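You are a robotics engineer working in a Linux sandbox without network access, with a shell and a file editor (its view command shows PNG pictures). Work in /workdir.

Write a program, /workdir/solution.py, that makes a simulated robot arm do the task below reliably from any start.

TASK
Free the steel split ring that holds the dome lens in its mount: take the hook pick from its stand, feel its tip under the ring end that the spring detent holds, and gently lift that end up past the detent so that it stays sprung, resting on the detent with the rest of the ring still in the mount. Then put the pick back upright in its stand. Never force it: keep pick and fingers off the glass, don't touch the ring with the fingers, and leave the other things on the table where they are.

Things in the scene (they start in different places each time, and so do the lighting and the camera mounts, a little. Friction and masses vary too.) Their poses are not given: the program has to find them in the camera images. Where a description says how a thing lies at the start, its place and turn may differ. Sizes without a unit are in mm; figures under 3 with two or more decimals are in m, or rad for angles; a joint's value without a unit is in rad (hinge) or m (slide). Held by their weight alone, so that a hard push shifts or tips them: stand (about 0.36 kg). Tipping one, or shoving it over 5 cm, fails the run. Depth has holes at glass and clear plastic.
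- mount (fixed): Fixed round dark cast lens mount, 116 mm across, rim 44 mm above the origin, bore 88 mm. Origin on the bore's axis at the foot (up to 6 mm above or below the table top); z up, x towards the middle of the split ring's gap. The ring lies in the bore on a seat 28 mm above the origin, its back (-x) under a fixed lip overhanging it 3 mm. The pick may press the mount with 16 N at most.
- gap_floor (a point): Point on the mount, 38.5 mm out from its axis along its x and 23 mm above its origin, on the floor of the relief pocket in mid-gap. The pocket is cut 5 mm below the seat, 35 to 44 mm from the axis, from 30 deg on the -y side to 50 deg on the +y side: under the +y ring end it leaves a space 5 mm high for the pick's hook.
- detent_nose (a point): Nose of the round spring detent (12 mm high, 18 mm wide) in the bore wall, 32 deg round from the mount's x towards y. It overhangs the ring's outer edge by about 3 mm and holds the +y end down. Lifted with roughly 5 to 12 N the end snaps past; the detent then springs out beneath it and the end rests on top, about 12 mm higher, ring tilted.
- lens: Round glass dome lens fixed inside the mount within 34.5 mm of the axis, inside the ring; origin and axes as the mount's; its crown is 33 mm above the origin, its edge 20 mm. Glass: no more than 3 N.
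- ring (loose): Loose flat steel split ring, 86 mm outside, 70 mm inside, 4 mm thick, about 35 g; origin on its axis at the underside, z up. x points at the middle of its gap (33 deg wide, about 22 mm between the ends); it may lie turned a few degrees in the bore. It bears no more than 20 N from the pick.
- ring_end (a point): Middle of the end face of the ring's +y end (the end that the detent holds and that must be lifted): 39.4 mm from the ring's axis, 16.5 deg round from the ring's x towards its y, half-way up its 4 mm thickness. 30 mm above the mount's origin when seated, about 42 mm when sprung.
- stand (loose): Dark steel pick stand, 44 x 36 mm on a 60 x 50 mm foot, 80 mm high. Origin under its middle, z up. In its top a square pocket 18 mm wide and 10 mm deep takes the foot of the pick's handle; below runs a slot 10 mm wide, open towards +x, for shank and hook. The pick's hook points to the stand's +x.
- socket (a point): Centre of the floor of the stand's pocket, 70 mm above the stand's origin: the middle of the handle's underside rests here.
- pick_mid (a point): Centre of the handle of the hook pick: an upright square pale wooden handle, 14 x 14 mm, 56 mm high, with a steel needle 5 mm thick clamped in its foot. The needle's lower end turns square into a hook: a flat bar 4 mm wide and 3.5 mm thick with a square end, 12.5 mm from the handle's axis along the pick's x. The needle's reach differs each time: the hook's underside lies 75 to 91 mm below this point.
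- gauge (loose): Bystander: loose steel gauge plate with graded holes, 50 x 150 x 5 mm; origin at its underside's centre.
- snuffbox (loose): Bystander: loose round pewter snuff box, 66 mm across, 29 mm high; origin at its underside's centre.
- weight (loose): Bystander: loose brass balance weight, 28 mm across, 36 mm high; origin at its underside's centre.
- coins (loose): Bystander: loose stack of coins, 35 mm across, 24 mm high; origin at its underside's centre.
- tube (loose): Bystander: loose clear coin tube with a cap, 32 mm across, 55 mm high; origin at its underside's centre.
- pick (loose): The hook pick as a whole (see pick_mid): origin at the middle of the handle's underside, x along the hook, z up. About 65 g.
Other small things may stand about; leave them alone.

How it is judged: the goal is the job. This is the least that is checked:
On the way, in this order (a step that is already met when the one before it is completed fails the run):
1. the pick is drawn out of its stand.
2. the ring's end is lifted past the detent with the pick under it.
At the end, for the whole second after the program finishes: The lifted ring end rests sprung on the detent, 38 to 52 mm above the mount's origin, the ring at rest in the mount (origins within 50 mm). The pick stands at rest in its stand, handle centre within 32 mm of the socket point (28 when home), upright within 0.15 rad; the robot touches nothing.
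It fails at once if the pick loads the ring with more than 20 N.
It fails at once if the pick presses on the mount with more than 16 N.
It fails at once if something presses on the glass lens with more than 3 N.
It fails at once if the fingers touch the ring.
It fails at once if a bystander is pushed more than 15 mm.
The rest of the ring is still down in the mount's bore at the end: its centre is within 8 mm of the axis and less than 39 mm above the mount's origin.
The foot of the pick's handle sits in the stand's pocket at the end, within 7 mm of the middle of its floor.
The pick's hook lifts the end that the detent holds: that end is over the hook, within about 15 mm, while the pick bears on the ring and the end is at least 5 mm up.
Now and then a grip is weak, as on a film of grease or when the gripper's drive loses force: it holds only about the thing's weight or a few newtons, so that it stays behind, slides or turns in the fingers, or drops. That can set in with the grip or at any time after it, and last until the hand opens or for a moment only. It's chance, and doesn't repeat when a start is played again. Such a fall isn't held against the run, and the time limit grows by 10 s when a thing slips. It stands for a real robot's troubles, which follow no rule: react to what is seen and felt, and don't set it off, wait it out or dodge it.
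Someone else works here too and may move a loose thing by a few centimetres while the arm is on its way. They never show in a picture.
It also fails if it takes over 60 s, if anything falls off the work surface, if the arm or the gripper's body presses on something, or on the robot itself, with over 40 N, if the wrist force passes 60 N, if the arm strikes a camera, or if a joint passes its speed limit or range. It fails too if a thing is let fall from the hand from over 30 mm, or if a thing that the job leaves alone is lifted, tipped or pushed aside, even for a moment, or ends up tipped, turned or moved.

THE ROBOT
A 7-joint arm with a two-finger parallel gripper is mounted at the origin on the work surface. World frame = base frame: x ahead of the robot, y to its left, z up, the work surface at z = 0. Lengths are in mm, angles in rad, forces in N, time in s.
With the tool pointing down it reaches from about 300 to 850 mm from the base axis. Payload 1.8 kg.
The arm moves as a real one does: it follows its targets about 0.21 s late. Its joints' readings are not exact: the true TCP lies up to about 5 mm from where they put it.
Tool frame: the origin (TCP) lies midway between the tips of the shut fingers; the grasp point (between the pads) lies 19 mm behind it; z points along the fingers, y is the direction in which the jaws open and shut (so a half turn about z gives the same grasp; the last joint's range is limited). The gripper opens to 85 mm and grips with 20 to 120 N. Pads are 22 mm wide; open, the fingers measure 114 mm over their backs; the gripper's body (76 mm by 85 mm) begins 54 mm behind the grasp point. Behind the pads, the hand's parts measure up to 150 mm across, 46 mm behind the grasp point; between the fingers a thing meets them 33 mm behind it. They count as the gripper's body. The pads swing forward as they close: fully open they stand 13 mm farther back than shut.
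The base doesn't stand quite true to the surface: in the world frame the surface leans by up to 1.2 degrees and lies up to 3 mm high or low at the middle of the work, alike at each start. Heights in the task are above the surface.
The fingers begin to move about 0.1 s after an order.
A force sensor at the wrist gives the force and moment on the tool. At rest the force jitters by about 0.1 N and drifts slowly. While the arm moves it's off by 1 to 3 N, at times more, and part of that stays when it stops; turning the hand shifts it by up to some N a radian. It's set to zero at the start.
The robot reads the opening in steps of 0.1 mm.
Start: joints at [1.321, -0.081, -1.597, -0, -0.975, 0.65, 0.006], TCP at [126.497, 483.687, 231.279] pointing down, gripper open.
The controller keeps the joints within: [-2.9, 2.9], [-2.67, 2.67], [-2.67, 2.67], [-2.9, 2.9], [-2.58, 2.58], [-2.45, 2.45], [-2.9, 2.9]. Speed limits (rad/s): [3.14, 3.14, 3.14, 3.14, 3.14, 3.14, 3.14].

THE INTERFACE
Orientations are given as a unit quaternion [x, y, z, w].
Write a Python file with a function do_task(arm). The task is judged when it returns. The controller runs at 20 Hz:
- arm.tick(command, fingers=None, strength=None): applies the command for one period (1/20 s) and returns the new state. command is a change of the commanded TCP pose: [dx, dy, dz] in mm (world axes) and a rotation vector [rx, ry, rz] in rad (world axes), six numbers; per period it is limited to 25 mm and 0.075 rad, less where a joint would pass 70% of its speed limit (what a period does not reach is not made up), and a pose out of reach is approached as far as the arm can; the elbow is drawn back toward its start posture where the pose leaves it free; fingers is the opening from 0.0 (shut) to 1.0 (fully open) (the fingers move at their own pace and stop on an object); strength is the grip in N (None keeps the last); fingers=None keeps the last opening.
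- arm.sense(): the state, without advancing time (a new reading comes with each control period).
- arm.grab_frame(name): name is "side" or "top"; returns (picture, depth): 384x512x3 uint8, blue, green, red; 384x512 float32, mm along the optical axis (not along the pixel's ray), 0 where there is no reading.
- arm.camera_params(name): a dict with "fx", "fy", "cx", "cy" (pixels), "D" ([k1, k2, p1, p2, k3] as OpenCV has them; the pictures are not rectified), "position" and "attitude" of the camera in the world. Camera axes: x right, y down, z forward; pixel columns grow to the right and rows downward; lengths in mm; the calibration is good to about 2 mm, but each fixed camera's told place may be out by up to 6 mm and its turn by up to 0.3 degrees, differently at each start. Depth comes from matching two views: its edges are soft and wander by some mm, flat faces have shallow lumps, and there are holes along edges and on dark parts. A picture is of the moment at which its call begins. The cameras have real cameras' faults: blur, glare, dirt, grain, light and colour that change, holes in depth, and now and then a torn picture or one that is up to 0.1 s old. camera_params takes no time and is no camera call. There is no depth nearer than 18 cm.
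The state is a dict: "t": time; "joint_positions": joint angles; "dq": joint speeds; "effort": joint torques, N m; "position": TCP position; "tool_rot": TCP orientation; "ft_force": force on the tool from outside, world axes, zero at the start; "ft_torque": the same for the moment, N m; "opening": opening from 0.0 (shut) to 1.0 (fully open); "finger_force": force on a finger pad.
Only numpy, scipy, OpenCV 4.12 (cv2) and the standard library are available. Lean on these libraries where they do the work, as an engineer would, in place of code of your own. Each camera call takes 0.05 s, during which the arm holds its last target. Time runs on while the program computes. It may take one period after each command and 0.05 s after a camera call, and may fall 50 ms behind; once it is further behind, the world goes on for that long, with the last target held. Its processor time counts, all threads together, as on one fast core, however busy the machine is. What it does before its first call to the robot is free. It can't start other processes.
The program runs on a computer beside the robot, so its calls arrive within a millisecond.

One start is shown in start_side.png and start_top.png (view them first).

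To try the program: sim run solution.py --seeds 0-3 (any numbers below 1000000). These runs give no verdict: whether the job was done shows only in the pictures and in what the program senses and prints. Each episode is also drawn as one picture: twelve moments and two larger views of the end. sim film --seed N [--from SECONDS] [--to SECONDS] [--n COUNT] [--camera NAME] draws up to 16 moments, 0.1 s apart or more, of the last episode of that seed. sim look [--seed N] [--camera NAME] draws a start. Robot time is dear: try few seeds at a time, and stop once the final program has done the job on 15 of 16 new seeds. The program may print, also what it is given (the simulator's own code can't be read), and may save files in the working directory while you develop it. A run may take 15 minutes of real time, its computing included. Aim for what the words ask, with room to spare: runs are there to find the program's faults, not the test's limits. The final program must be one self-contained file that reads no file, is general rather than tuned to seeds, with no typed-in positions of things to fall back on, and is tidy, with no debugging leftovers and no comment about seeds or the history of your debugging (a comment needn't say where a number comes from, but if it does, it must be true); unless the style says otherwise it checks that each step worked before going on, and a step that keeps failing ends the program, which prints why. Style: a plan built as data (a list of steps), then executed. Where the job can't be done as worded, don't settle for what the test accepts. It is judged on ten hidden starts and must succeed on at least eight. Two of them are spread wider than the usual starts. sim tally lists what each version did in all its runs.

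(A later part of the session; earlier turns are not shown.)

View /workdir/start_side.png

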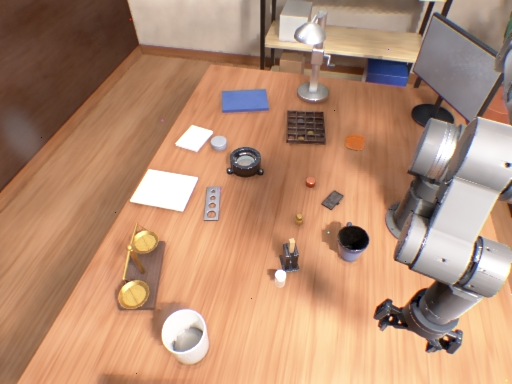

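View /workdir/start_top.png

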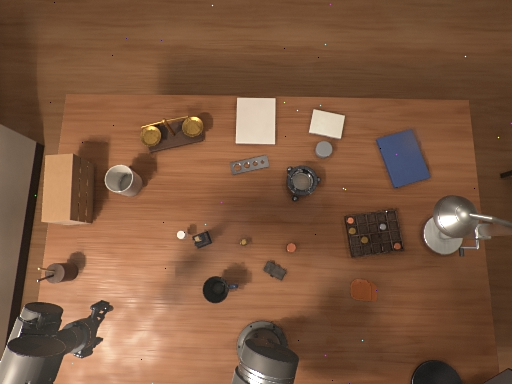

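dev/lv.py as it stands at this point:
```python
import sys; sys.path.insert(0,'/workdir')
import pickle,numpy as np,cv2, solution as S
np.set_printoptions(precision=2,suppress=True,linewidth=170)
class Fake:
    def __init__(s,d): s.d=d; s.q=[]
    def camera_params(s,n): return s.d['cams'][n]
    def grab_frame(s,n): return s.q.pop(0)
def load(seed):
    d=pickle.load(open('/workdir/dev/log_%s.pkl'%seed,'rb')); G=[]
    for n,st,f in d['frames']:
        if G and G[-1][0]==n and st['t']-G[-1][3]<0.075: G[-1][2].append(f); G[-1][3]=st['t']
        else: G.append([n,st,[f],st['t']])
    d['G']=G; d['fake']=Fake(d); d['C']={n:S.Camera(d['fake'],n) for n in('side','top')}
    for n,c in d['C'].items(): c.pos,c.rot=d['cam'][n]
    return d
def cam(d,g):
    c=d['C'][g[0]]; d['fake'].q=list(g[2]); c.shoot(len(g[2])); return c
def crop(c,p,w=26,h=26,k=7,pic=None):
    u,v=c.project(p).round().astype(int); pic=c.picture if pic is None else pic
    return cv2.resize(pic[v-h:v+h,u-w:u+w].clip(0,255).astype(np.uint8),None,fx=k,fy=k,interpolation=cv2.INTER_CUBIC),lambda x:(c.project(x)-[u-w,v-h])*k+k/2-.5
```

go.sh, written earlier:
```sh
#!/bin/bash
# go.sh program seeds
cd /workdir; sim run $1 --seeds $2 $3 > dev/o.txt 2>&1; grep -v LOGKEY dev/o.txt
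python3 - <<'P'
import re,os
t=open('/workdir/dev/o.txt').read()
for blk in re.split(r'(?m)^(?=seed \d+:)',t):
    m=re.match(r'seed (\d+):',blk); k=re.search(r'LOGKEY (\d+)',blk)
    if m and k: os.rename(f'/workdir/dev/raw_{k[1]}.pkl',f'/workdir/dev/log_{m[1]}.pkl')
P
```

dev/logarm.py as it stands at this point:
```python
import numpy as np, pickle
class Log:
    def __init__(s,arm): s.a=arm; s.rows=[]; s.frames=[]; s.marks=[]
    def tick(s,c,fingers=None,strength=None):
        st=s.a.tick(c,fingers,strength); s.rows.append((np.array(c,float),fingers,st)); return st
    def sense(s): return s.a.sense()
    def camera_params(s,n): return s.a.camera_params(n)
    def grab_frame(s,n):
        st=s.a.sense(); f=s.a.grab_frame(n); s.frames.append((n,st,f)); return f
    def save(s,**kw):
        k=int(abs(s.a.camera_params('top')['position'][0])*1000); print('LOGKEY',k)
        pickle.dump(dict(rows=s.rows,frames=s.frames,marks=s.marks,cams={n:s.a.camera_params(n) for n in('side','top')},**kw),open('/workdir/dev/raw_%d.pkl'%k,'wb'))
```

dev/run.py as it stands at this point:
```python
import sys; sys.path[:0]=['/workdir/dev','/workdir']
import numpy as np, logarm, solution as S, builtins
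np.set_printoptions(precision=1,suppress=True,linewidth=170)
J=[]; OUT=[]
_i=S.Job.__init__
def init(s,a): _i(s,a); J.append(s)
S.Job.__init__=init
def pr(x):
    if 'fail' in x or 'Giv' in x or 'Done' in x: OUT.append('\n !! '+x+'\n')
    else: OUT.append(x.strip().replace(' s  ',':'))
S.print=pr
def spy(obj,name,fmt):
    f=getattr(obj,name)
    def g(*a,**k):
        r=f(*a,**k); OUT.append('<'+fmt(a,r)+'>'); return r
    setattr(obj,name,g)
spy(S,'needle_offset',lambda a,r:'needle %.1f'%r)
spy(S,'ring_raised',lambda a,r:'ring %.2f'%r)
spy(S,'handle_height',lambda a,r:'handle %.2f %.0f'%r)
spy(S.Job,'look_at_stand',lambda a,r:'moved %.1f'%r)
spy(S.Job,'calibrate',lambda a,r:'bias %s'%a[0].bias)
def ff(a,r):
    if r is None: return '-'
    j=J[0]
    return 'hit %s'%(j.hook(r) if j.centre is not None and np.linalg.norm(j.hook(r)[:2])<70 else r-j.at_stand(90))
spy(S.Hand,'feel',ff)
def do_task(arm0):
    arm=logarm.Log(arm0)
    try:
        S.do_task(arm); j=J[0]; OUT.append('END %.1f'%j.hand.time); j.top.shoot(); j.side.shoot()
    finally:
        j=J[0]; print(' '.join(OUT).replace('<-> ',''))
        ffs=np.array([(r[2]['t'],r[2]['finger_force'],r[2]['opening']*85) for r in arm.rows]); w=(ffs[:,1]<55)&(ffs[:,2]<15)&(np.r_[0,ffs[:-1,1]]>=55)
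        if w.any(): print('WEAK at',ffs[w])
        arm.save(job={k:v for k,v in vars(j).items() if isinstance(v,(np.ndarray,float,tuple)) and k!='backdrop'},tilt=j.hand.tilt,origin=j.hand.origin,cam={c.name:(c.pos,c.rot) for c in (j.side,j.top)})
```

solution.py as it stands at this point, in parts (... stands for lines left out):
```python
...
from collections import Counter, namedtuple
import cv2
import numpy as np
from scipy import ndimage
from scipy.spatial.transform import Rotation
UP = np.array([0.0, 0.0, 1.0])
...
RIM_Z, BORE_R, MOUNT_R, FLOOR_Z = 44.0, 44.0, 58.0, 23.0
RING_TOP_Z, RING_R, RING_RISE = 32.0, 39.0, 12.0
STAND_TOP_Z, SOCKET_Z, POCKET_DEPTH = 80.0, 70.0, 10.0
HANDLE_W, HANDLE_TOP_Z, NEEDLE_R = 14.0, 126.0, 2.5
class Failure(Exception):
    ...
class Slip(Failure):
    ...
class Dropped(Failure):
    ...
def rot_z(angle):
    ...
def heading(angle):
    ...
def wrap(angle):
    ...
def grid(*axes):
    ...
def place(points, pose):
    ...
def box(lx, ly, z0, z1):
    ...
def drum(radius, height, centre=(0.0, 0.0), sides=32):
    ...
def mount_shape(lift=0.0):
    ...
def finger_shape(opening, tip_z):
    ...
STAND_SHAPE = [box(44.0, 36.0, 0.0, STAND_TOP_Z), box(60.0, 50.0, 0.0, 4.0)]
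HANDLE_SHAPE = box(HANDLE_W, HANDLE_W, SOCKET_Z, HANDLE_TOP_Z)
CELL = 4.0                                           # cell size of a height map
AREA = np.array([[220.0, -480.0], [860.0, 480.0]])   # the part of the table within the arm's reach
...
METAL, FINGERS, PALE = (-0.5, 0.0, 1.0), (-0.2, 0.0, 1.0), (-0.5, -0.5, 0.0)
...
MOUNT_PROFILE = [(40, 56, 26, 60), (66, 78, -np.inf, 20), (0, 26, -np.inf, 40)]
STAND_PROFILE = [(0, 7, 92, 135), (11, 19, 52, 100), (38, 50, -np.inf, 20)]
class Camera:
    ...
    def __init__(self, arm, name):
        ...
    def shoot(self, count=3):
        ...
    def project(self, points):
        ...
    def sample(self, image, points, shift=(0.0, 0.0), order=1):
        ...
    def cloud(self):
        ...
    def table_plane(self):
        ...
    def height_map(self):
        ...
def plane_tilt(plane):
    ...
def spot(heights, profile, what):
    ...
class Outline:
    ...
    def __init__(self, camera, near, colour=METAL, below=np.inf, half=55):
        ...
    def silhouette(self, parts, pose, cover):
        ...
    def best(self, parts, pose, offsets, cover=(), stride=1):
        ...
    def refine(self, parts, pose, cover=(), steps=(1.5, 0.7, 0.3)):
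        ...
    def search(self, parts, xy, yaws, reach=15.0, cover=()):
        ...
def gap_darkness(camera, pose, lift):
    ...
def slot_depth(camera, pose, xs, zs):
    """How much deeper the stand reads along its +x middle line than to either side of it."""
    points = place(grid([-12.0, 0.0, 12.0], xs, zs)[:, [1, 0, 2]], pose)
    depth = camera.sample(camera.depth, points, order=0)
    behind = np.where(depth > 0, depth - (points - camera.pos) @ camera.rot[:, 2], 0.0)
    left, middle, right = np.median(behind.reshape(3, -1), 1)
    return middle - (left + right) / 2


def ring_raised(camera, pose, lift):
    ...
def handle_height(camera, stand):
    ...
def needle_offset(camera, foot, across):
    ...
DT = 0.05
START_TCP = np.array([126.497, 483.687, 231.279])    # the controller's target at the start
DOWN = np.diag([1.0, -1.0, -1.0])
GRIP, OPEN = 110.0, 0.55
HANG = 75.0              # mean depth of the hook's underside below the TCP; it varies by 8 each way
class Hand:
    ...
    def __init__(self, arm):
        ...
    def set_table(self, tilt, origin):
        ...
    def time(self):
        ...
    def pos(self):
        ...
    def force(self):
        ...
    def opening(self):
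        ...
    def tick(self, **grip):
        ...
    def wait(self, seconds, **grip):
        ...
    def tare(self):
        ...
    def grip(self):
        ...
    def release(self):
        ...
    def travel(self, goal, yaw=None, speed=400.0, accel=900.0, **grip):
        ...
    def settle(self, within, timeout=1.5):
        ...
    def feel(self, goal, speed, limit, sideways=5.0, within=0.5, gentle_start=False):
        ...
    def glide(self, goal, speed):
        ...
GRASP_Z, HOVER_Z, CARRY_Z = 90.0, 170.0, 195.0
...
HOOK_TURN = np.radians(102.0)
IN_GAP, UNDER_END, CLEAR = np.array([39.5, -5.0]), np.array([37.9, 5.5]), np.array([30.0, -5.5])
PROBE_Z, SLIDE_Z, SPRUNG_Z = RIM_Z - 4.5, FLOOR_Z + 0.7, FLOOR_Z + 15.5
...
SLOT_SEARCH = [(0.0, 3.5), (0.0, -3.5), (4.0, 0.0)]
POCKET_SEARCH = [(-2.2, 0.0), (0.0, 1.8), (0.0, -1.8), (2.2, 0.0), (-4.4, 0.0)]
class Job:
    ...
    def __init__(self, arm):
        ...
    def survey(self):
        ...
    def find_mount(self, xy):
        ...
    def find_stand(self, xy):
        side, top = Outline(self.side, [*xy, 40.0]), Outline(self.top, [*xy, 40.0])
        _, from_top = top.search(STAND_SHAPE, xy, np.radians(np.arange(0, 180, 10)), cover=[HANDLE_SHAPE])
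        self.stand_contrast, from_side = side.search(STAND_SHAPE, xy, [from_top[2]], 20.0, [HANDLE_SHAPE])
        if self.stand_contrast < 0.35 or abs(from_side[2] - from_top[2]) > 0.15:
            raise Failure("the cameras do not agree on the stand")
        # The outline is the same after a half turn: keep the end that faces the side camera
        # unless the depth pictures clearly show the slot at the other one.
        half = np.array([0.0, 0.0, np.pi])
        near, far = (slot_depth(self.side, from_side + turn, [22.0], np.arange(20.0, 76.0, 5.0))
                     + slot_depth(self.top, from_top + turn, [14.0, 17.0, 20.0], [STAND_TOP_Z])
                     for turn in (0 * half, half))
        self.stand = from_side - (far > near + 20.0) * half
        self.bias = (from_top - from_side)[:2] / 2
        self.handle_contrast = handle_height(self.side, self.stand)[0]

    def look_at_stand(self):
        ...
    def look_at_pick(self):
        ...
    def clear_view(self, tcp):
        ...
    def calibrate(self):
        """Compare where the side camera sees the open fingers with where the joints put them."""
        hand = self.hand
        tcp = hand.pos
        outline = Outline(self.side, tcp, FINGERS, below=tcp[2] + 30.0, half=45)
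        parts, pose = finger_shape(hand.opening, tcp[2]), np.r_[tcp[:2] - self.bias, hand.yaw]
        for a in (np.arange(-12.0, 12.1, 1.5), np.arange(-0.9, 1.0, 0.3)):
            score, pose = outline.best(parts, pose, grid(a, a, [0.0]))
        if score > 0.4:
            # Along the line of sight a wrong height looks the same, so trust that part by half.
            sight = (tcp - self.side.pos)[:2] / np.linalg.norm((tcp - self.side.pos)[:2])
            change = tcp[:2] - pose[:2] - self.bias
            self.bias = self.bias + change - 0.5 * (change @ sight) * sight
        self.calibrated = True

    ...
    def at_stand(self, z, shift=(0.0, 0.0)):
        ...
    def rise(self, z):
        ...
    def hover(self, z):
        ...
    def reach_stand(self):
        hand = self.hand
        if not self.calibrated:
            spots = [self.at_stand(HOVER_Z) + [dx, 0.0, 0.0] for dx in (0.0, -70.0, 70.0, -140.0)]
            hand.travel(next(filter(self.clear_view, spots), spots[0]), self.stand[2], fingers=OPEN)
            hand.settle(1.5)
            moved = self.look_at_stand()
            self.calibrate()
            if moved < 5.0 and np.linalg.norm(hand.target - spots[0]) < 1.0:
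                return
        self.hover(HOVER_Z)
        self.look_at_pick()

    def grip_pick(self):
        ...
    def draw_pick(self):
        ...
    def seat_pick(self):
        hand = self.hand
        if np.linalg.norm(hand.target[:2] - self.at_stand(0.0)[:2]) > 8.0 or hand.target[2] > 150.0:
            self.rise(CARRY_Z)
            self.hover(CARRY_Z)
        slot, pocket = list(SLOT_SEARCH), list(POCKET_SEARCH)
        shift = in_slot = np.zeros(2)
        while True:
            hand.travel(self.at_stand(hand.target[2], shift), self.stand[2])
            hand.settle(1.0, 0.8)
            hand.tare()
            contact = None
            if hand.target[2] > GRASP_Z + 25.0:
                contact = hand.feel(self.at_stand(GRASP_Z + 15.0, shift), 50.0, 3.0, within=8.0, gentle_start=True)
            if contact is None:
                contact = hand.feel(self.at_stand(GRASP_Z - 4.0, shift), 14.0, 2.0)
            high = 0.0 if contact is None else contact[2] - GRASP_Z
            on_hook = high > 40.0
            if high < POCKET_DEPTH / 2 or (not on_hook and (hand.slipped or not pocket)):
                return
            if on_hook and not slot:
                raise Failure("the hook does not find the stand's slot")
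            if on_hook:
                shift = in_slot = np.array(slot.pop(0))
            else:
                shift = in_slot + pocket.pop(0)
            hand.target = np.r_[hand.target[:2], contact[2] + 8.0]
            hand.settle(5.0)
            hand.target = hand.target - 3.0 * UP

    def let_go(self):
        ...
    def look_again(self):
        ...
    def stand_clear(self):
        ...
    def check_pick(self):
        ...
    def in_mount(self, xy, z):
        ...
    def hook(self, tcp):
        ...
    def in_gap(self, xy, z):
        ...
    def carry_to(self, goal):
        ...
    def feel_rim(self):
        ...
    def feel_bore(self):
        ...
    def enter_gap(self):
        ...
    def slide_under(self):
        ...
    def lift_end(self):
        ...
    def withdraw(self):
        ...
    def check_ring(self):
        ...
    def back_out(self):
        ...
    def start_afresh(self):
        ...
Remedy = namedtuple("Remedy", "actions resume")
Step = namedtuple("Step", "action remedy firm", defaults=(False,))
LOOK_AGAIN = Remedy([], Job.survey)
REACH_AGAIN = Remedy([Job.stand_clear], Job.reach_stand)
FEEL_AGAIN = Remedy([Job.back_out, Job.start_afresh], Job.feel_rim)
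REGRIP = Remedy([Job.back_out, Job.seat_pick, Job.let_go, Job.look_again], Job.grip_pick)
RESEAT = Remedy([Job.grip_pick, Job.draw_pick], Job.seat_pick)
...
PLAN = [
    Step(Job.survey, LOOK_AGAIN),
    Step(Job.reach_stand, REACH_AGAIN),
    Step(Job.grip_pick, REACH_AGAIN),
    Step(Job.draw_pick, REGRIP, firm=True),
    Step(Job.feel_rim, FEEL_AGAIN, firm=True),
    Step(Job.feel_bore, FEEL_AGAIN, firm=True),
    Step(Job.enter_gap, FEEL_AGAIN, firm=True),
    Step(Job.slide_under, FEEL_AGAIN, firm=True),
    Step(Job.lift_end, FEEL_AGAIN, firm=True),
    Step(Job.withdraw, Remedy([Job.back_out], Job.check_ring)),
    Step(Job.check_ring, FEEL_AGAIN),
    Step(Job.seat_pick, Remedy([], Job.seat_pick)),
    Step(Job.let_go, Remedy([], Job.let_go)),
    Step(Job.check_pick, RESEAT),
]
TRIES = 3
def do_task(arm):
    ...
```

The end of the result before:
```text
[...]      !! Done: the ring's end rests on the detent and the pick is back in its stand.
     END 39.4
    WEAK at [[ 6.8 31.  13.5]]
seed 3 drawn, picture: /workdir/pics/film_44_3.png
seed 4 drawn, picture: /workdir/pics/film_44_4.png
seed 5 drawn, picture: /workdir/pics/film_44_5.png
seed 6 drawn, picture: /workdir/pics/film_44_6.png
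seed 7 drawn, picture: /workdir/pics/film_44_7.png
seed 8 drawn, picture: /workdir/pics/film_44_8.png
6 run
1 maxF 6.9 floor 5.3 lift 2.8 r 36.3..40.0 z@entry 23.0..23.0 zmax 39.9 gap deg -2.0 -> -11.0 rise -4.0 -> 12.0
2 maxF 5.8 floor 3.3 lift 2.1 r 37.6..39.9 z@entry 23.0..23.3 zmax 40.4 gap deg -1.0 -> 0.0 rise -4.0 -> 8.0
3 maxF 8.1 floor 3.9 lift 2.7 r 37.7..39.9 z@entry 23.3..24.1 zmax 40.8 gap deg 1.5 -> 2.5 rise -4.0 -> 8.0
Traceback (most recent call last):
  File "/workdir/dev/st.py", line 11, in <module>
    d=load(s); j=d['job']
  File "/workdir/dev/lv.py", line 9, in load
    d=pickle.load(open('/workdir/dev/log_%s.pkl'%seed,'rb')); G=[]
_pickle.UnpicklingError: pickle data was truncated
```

```bash
cd /workdir/dev; sed -i 's/s.frames.append((n,st,f))/s.frames.append((n,st,(f[0],f[1].astype(np.float16) if len(s.frames)<10 else np.zeros((1,1),np.float16))))/' logarm.py; sed -i 's/d\[.fake.\].q=list(g\[2\])/d["fake"].q=[(a,np.broadcast_to(b.astype(np.float32),(384,512))) for a,b in g[2]]/' lv.py; ls; cat o.txt | grep -n LOGKEY; ls -la log_6* raw* 
```

View /workdir/pics/film_44_6.png

```text
a.png
a7.png
a8.png
b.png
cap.py
cap_00.pkl
cap_01.pkl
cap_02.pkl
cap_03.pkl
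cap_04.pkl
cap_05.pkl
cap_06.pkl
cap_07.pkl
cap_08.pkl
cap_09.pkl
cap_10.pkl
cap_11.pkl
cap_12.pkl
cap_13.pkl
cap_14.pkl
cap_15.pkl
cap_16.pkl
cap_17.pkl
cap_18.pkl
cap_19.pkl
e1.py
fit.pk
go.sh
lib.py
log_0.pkl
log_1.pkl
log_2.pkl
log_3.pkl
log_4.pkl
log_5.pkl
log_6.pkl
log_7.pkl
log_8.pkl
logarm.py
lv.py
o.txt
p1.py
p2.py
p3.py
per.py
pl.py
pl2.py
plot.py
run.py
sol_v1.py
st.py
t1.py
t2.py
t3.py
v.py
v2.py
v3.py
v4.py
v5.py
v6.py
v7.py
v8.py
v9.py
vision_part.py
10:    LOGKEY 357444
31:    LOGKEY 334012
38:    LOGKEY 342785
53:    LOGKEY 329556
63:    LOGKEY 364832
-rw-r--r-- 1 agent agent 55568873 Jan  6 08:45 log_6.pkl
ls: cannot access 'raw*': No such file or directory
```

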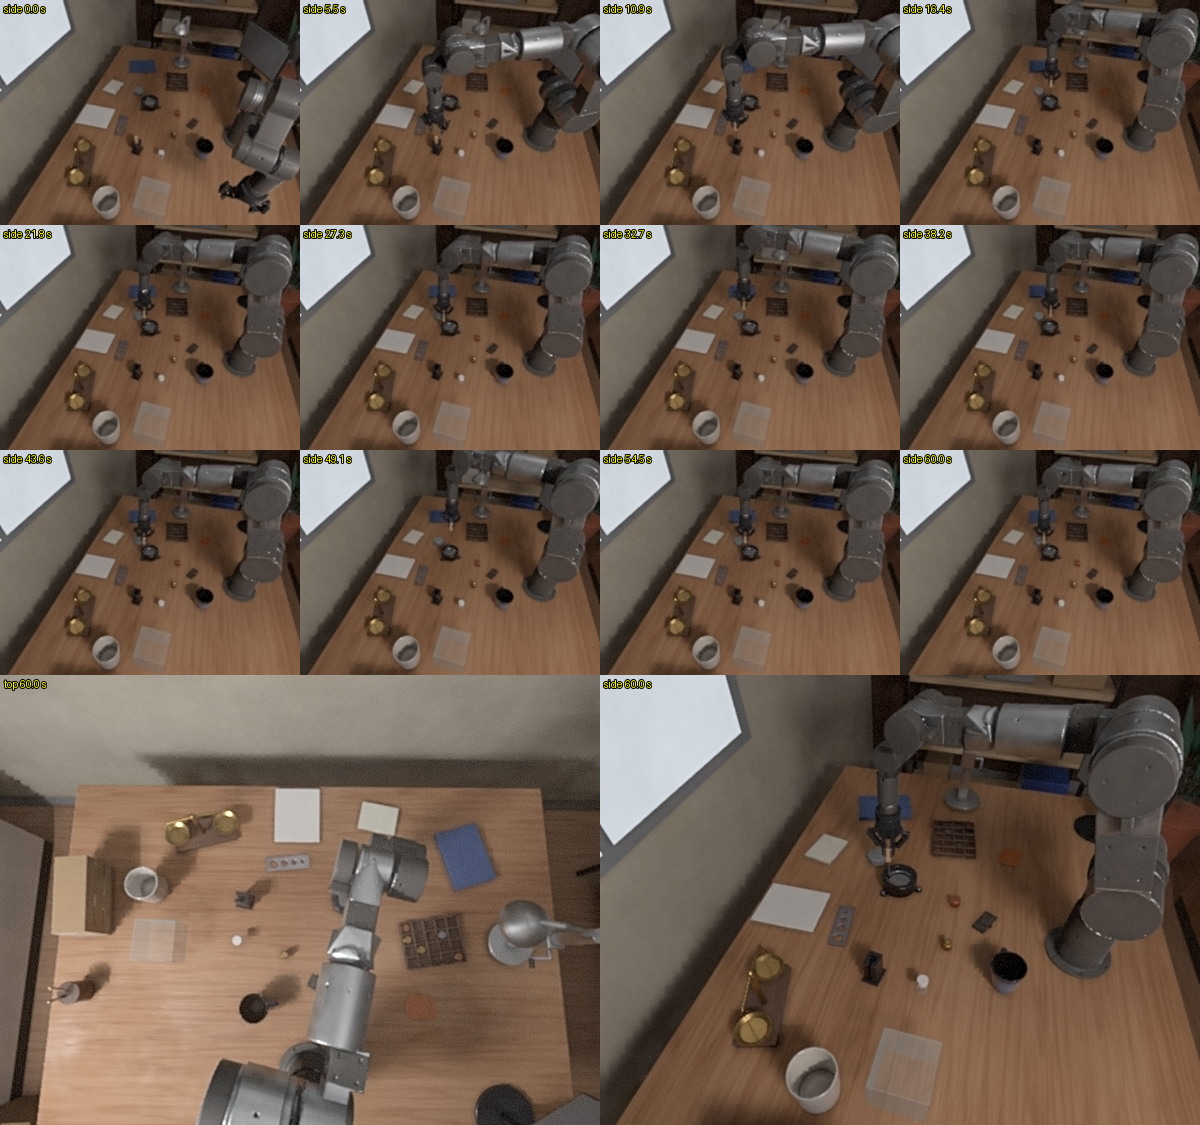

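```bash
cd /workdir; python3 - <<'E'
s=open('solution.py').read()
def rep(a,b):
    global s
    assert s.count(a)==1,(s.count(a),a); s=s.replace(a,b)
rep('''        near, far = (slot_depth(self.side, from_side + turn, [22.0], np.arange(20.0, 76.0, 5.0))
                     + slot_depth(self.top, from_top + turn, [14.0, 17.0, 20.0], [STAND_TOP_Z])
                     for turn in (0 * half, half))
        self.stand = from_side - (far > near + 20.0) * half
''','''        near, far = (slot_depth(self.top, pose, [14.0, 17.0, 20.0], [STAND_TOP_Z])
                     for pose in (from_top, from_top + half))
        near += slot_depth(self.side, from_side, [22.0], np.arange(20.0, 76.0, 5.0))
        self.stand = from_side - (far > near + 12.0) * half
''')
rep("    return middle - (left + right) / 2\n","    return max(middle - (left + right) / 2, 0.0)\n")
rep('''        hand = self.hand
        if np.linalg.norm(goal[:2] - hand.target[:2]) > 110.0 or hand.target[2] > goal[2] + 30.0:
            hand.travel(np.r_[goal[:2], max(hand.target[2], goal[2])], self.mount[2] + HOOK_TURN)
        hand.travel(goal, self.mount[2] + HOOK_TURN, speed=120.0, accel=500.0)
''','''        hand = self.hand
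        self.rise(CARRY_Z)
        hand.travel(np.r_[goal[:2], CARRY_Z], wrap(self.mount[2] + HOOK_TURN))
        hand.travel(goal, speed=120.0, accel=500.0)
''')
rep('''            self.hover(CARRY_Z)
        slot,''','''            self.hover(CARRY_Z)
        elif hand.target[2] < GRASP_Z + POCKET_DEPTH / 2:
            return
        slot,''')
rep("hand.feel(self.at_stand(GRASP_Z - 4.0, shift), 14.0, 2.0)","hand.feel(self.at_stand(GRASP_Z - 4.0, shift), 12.0, 2.0, gentle_start=True)")
open('solution.py','w').write(s)
E
sed -i 's/^        S.do_task(arm); j=J\[0\]/        S.do_task(arm); j=J[0]/' dev/run.py
python3 - <<'E'
s=open('/workdir/dev/logarm.py').read()
s=s.replace("        st=s.a.tick(c,fingers,strength);","        if s.a.sense()['t']>59.5 and not getattr(s,'late',0): s.late=1; s.onlate()\n        st=s.a.tick(c,fingers,strength);")
open('/workdir/dev/logarm.py','w').write(s)
s=open('/workdir/dev/run.py').read()
s=s.replace("    try:\n","    def sv():\n        j=J[0]; arm.save(job={k:v for k,v in vars(j).items() if isinstance(v,(np.ndarray,float,tuple)) and k!='backdrop'},tilt=j.hand.tilt,origin=j.hand.origin,cam={c.name:(c.pos,c.rot) for c in (j.side,j.top)})\n    arm.onlate=sv\n    try:\n")
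s=s[:s.rindex("        arm.save(")]+"        sv()\n"
open('/workdir/dev/run.py','w').write(s)
E
cat > dev/tp.py <<'E'
from lv import *
import glob
class A:
    def __init__(s,d): s.d=d; s.k={'side':0,'top':0}
    def camera_params(s,n): return s.d[n+'_p']
    def grab_frame(s,n): s.k[n]+=1; return s.d[n][s.k[n]%6]
    def sense(s): return dict(tool_rot=[.79,.61,0,0],t=0)
f0=S.slot_depth; L=[]
S.slot_depth=lambda *a:(L.append(f0(*a)),L[-1])[1]
for f in sorted(glob.glob('cap_*.pkl')):
    j=S.Job(A(pickle.load(open(f,'rb')))); j.survey(); print(f,j.mount,j.stand,np.array(L[-3:]),[j.clear_view(j.at_stand(170)+[dx,0,0]).item() for dx in(0,-70,70,-140)])
E
cd dev; python3 tp.py; rm log_4.pkl; ./go.sh dev/run.py 9-14; python3 st.py 9 10 11 12 13 14
```

```text
cap_00.pkl [ 574.3  -143.5    -0.49] [592.3  267.8    1.83] [24.18  0.   24.24] [True, True, True, True]
cap_01.pkl [492.7  176.     0.44] [478.9   52.3    1.49] [7.78 0.   6.31] [True, True, True, True]
cap_02.pkl [632.8 -95.6  -0.4] [440.5  117.3    1.14] [30.12  0.    8.94] [True, True, False, False]
cap_03.pkl [399.2  204.4    0.08] [ 411.   -112.2     1.26] [23.29  2.86  8.57] [False, False, True, True]
cap_04.pkl [649.3  -18.6   -0.42] [491.3   93.     1.26] [30.5   0.    3.61] [True, True, False, False]
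cap_05.pkl [465.2  164.1   -0.22] [691.8    4.3    1.14] [6.17 0.   0.  ] [True, True, True, True]
cap_06.pkl [ 564.2  -139.     -0.13] [554.7  217.6    1.42] [ 0.    0.   12.02] [True, True, False, True]
cap_07.pkl [435.4  106.5   -0.28] [611.8  -72.6    1.89] [ 9.38  0.   14.08] [True, True, True, True]
cap_08.pkl [537.1  -65.2    0.28] [582.2  151.     1.46] [22.49  0.   11.95] [True, False, True, True]
cap_09.pkl [541.5  235.4    0.28] [621.8 -38.5   2. ] [10.6   0.    8.97] [True, True, True, True]
cap_10.pkl [553.7  -55.7   -0.35] [475.2  188.3    1.89] [15.4   0.   14.84] [True, True, True, True]
cap_11.pkl [ 521.   -126.3    -0.47] [553.4  315.     1.23] [0.   0.   5.74] [True, True, True, True]
cap_12.pkl [502.9  151.8   -0.32] [467.8    5.7    1.21] [24.96  0.    2.78] [True, True, True, True]
cap_13.pkl [ 619.4  -176.1     0.47] [442.2   91.3    1.77] [37.05  0.   20.52] [True, True, True, False]
cap_14.pkl [531.6  187.8    0.36] [489.1  -32.     1.78] [36.48  0.   14.74] [True, True, True, True]
cap_15.pkl [578.   -75.8   -0.46] [539.7   81.2    1.42] [20.34  0.    8.37] [False, False, False, True]
cap_16.pkl [532.   118.8   -0.15] [551.8  -89.1    1.92] [14.26  8.11 13.46] [True, True, True, True]
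cap_17.pkl [ 599.6  -157.1    -0.13] [447.6  255.4    1.69] [ 0.    0.   20.22] [True, True, True, True]
cap_18.pkl [565.7  195.2   -0.42] [573.8  -75.3    1.67] [11.33  0.   16.34] [True, True, True, True]
cap_19.pkl [499.   207.3   -0.44] [ 666.6  -101.7     1.64] [ 7.62  0.   10.01] [True, True, True, True]
seed 9: ran (38.38 s, 0.28 s of it while the program computed)
  peaks (forces smoothed over 0.04 s; joint_speed as a share of its limit): {'wrist_N': 5.51, 'joint_speed': 0.4}
  printed:
    0.1:survey <ring -1.82> <handle 0.64 -2> 0.8:reach_stand <moved 0.0> <bias [-1.9 -6.6]> 4.1:grip_pick <moved 0.8> 7.3:draw_pick <needle 0.4> 8.8:feel_rim <hit [ 11.7 -54.6  38.8]> 13.7:feel_bore <hit [  7.  -40.5  37.7]> <hit [44.3 -5.8 39.2]> 18.8:enter_gap 21.6:slide_under 23.2:lift_end 25.8:withdraw 28.7:check_ring <ring 0.50> 28.9:seat_pick <moved 1.3> <hit [ 0.1 -0.2  1.2]> 35.2:let_go 35.6:check_pick <moved 0.0> <handle 0.60 -3> 
     !! Done: the ring's end rests on the detent and the pick is back in its stand.
     END 36.8
seed 10: ran (37.04 s, 0.24 s of it while the program computed)
  peaks (forces smoothed over 0.04 s; joint_speed as a share of its limit): {'wrist_N': 6.89, 'joint_speed': 0.41}
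  printed:
    0.0:survey <ring -1.78> <handle 0.85 0> 0.7:reach_stand <moved 0.0> <bias [ 2.9 -6. ]> 3.1:grip_pick <moved 0.4> 6.2:draw_pick <needle 1.2> 7.7:feel_rim <hit [ 11.7 -55.1  40.2]> 12.6:feel_bore <hit [  8.9 -44.9  38.8]> <hit [43.6 -5.8 39.3]> 18.1:enter_gap 20.6:slide_under 22.3:lift_end 24.8:withdraw 27.7:check_ring <ring 1.01> 27.9:seat_pick <moved 0.4> <hit [0.2 0.  1.1]> 33.8:let_go 34.2:check_pick <moved 0.3> <handle 0.85 0> 
     !! Done: the ring's end rests on the detent and the pick is back in its stand.
     END 35.4
seed 11: ran (39.69 s, 0.29 s of it while the program computed)
  peaks (forces smoothed over 0.04 s; joint_speed as a share of its limit): {'wrist_N': 5.32, 'joint_speed': 0.25}
  printed:
    0.1:survey <ring -1.74> <handle 0.41 3> 0.8:reach_stand <moved 0.4> <bias [-0.9  3.9]> 3.2:grip_pick <moved 1.0> 6.3:draw_pick 
     !!   6.4 s  draw_pick failed: the grip has gone weak
     6.4:back_out 6.4:seat_pick 6.4:let_go 6.8:look_again <moved 0.3> <handle 0.47 -4> 6.9:grip_pick <moved 0.4> 9.2:draw_pick <needle 0.6> 10.7:feel_rim <hit [ 11.7 -55.   47.9]> 15.2:feel_bore <hit [  8.5 -42.1  39. ]> <hit [40.4 -5.1 39.2]> 20.1:enter_gap 22.6:slide_under 24.2:lift_end 26.7:withdraw 29.7:check_ring <ring 1.05> 29.8:seat_pick <moved 0.7> <hit [0.2 0.1 1.2]> 36.5:let_go 36.9:check_pick <moved 0.3> <handle 0.42 3> 
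     !! Done: the ring's end rests on the detent and the pick is back in its stand.
     END 38.1
    WEAK at [[ 6.4 44.3 13.3]]
seed 12: ran (36.41 s, 0.31 s of it while the program computed)
  peaks (forces smoothed over 0.04 s; joint_speed as a share of its limit): {'wrist_N': 7.44, 'joint_speed': 0.32}
  printed:
    0.1:survey <ring -1.67> <handle 0.44 -2> 0.8:reach_stand <moved 0.0> <bias [-2.3 -3.2]> 3.7:grip_pick <moved 0.3> 6.7:draw_pick <needle 1.6> 8.2:feel_rim <hit [ 11.6 -54.6  36.6]> 13.0:feel_bore <hit [  9.5 -41.8  39.5]> <hit [43.3 -6.  39.3]> 18.2:enter_gap 20.3:slide_under 21.9:lift_end 24.5:withdraw 27.6:check_ring <ring 1.01> 27.8:seat_pick <moved 0.3> <hit [ 0.2 -0.2  1.2]> 33.2:let_go 33.6:check_pick <moved 0.0> <handle 0.44 -2> 
     !! Done: the ring's end rests on the detent and the pick is back in its stand.
     END 34.8
seed 13: ran (36.59 s, 0.19 s of it while the program computed)
  peaks (forces smoothed over 0.04 s; joint_speed as a share of its limit): {'wrist_N': 7.46, 'joint_speed': 0.41}
  printed:
    0.0:survey <ring -1.54> <handle 0.63 0> 0.7:reach_stand <moved 0.0> <bias [3.1 1.9]> 3.3:grip_pick <moved 0.7> 6.3:draw_pick <needle -0.2> 7.8:feel_rim <hit [ 11.5 -55.   44.2]> 12.5:feel_bore <hit [  8.6 -41.8  39.2]> <hit [38.1 -4.  39.1]> 17.3:enter_gap 19.8:slide_under 21.4:lift_end 24.1:withdraw 27.1:check_ring <ring 1.36> 27.2:seat_pick <moved 0.0> <hit [0.2 0.  1.1]> 33.4:let_go 33.8:check_pick <moved 0.7> <handle 0.61 -2> 
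     !! Done: the ring's end rests on the detent and the pick is back in its stand.
     END 35.0
seed 14: ran (36.62 s, 0.22 s of it while the program computed)
  peaks (forces smoothed over 0.04 s; joint_speed as a share of its limit): {'wrist_N': 7.28, 'joint_speed': 0.41}
  printed:
    0.0:survey <ring -1.81> <handle 0.79 0> 0.7:reach_stand <moved 0.0> <bias [ 0.2 -0.4]> 3.7:grip_pick <moved 0.0> 6.8:draw_pick <needle 0.4> 8.3:feel_rim <hit [ 12.  -54.8  39.1]> 13.1:feel_bore <hit [  8.6 -41.   39.1]> <hit [42.1 -4.9 39.2]> 18.2:enter_gap 20.3:slide_under 21.9:lift_end 24.5:withdraw 27.5:check_ring <ring 0.37> 27.7:seat_pick <moved 0.0> <hit [ 0.2 -0.1  1.1]> 33.4:let_go 33.8:check_pick <moved 0.0> <handle 0.76 0> 
     !! Done: the ring's end rests on the detent and the pick is back in its stand.
     END 35.0
seed 9 drawn, picture: /workdir/pics/film_50_9.png
seed 10 drawn, picture: /workdir/pics/film_50_10.png
seed 11 drawn, picture: /workdir/pics/film_50_11.png
seed 12 drawn, picture: /workdir/pics/film_50_12.png
seed 13 drawn, picture: /workdir/pics/film_50_13.png
seed 14 drawn, picture: /workdir/pics/film_50_14.png
6 run
9 maxF 3.8 floor 0.5 lift 3.1 r 36.4..39.8 z@entry 23.2..23.5 zmax 39.0 gap deg -1.5 -> -4.0 rise -4.0 -> 7.5
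10 maxF 5.0 floor 2.0 lift 2.4 r 37.5..39.9 z@entry 23.1..23.4 zmax 39.9 gap deg 2.0 -> 2.5 rise -4.0 -> 9.0
11 maxF 4.9 floor 2.0 lift 2.2 r 37.6..39.9 z@entry 23.3..23.4 zmax 39.9 gap deg 2.0 -> 2.0 rise -4.0 -> 9.0
12 maxF 6.2 floor 6.1 lift 2.4 r 37.6..40.0 z@entry 23.1..24.3 zmax 41.3 gap deg 1.5 -> 1.5 rise -3.5 -> 9.5
13 maxF 6.8 floor 6.8 lift 2.2 r 37.1..40.0 z@entry 23.6..24.2 zmax 41.7 gap deg 4.0 -> 0.5 rise -3.5 -> 11.0
14 maxF 6.3 floor 2.9 lift 2.4 r 36.3..40.0 z@entry 23.1..23.4 zmax 39.2 gap deg 4.0 -> 2.5 rise -4.0 -> 7.0
```

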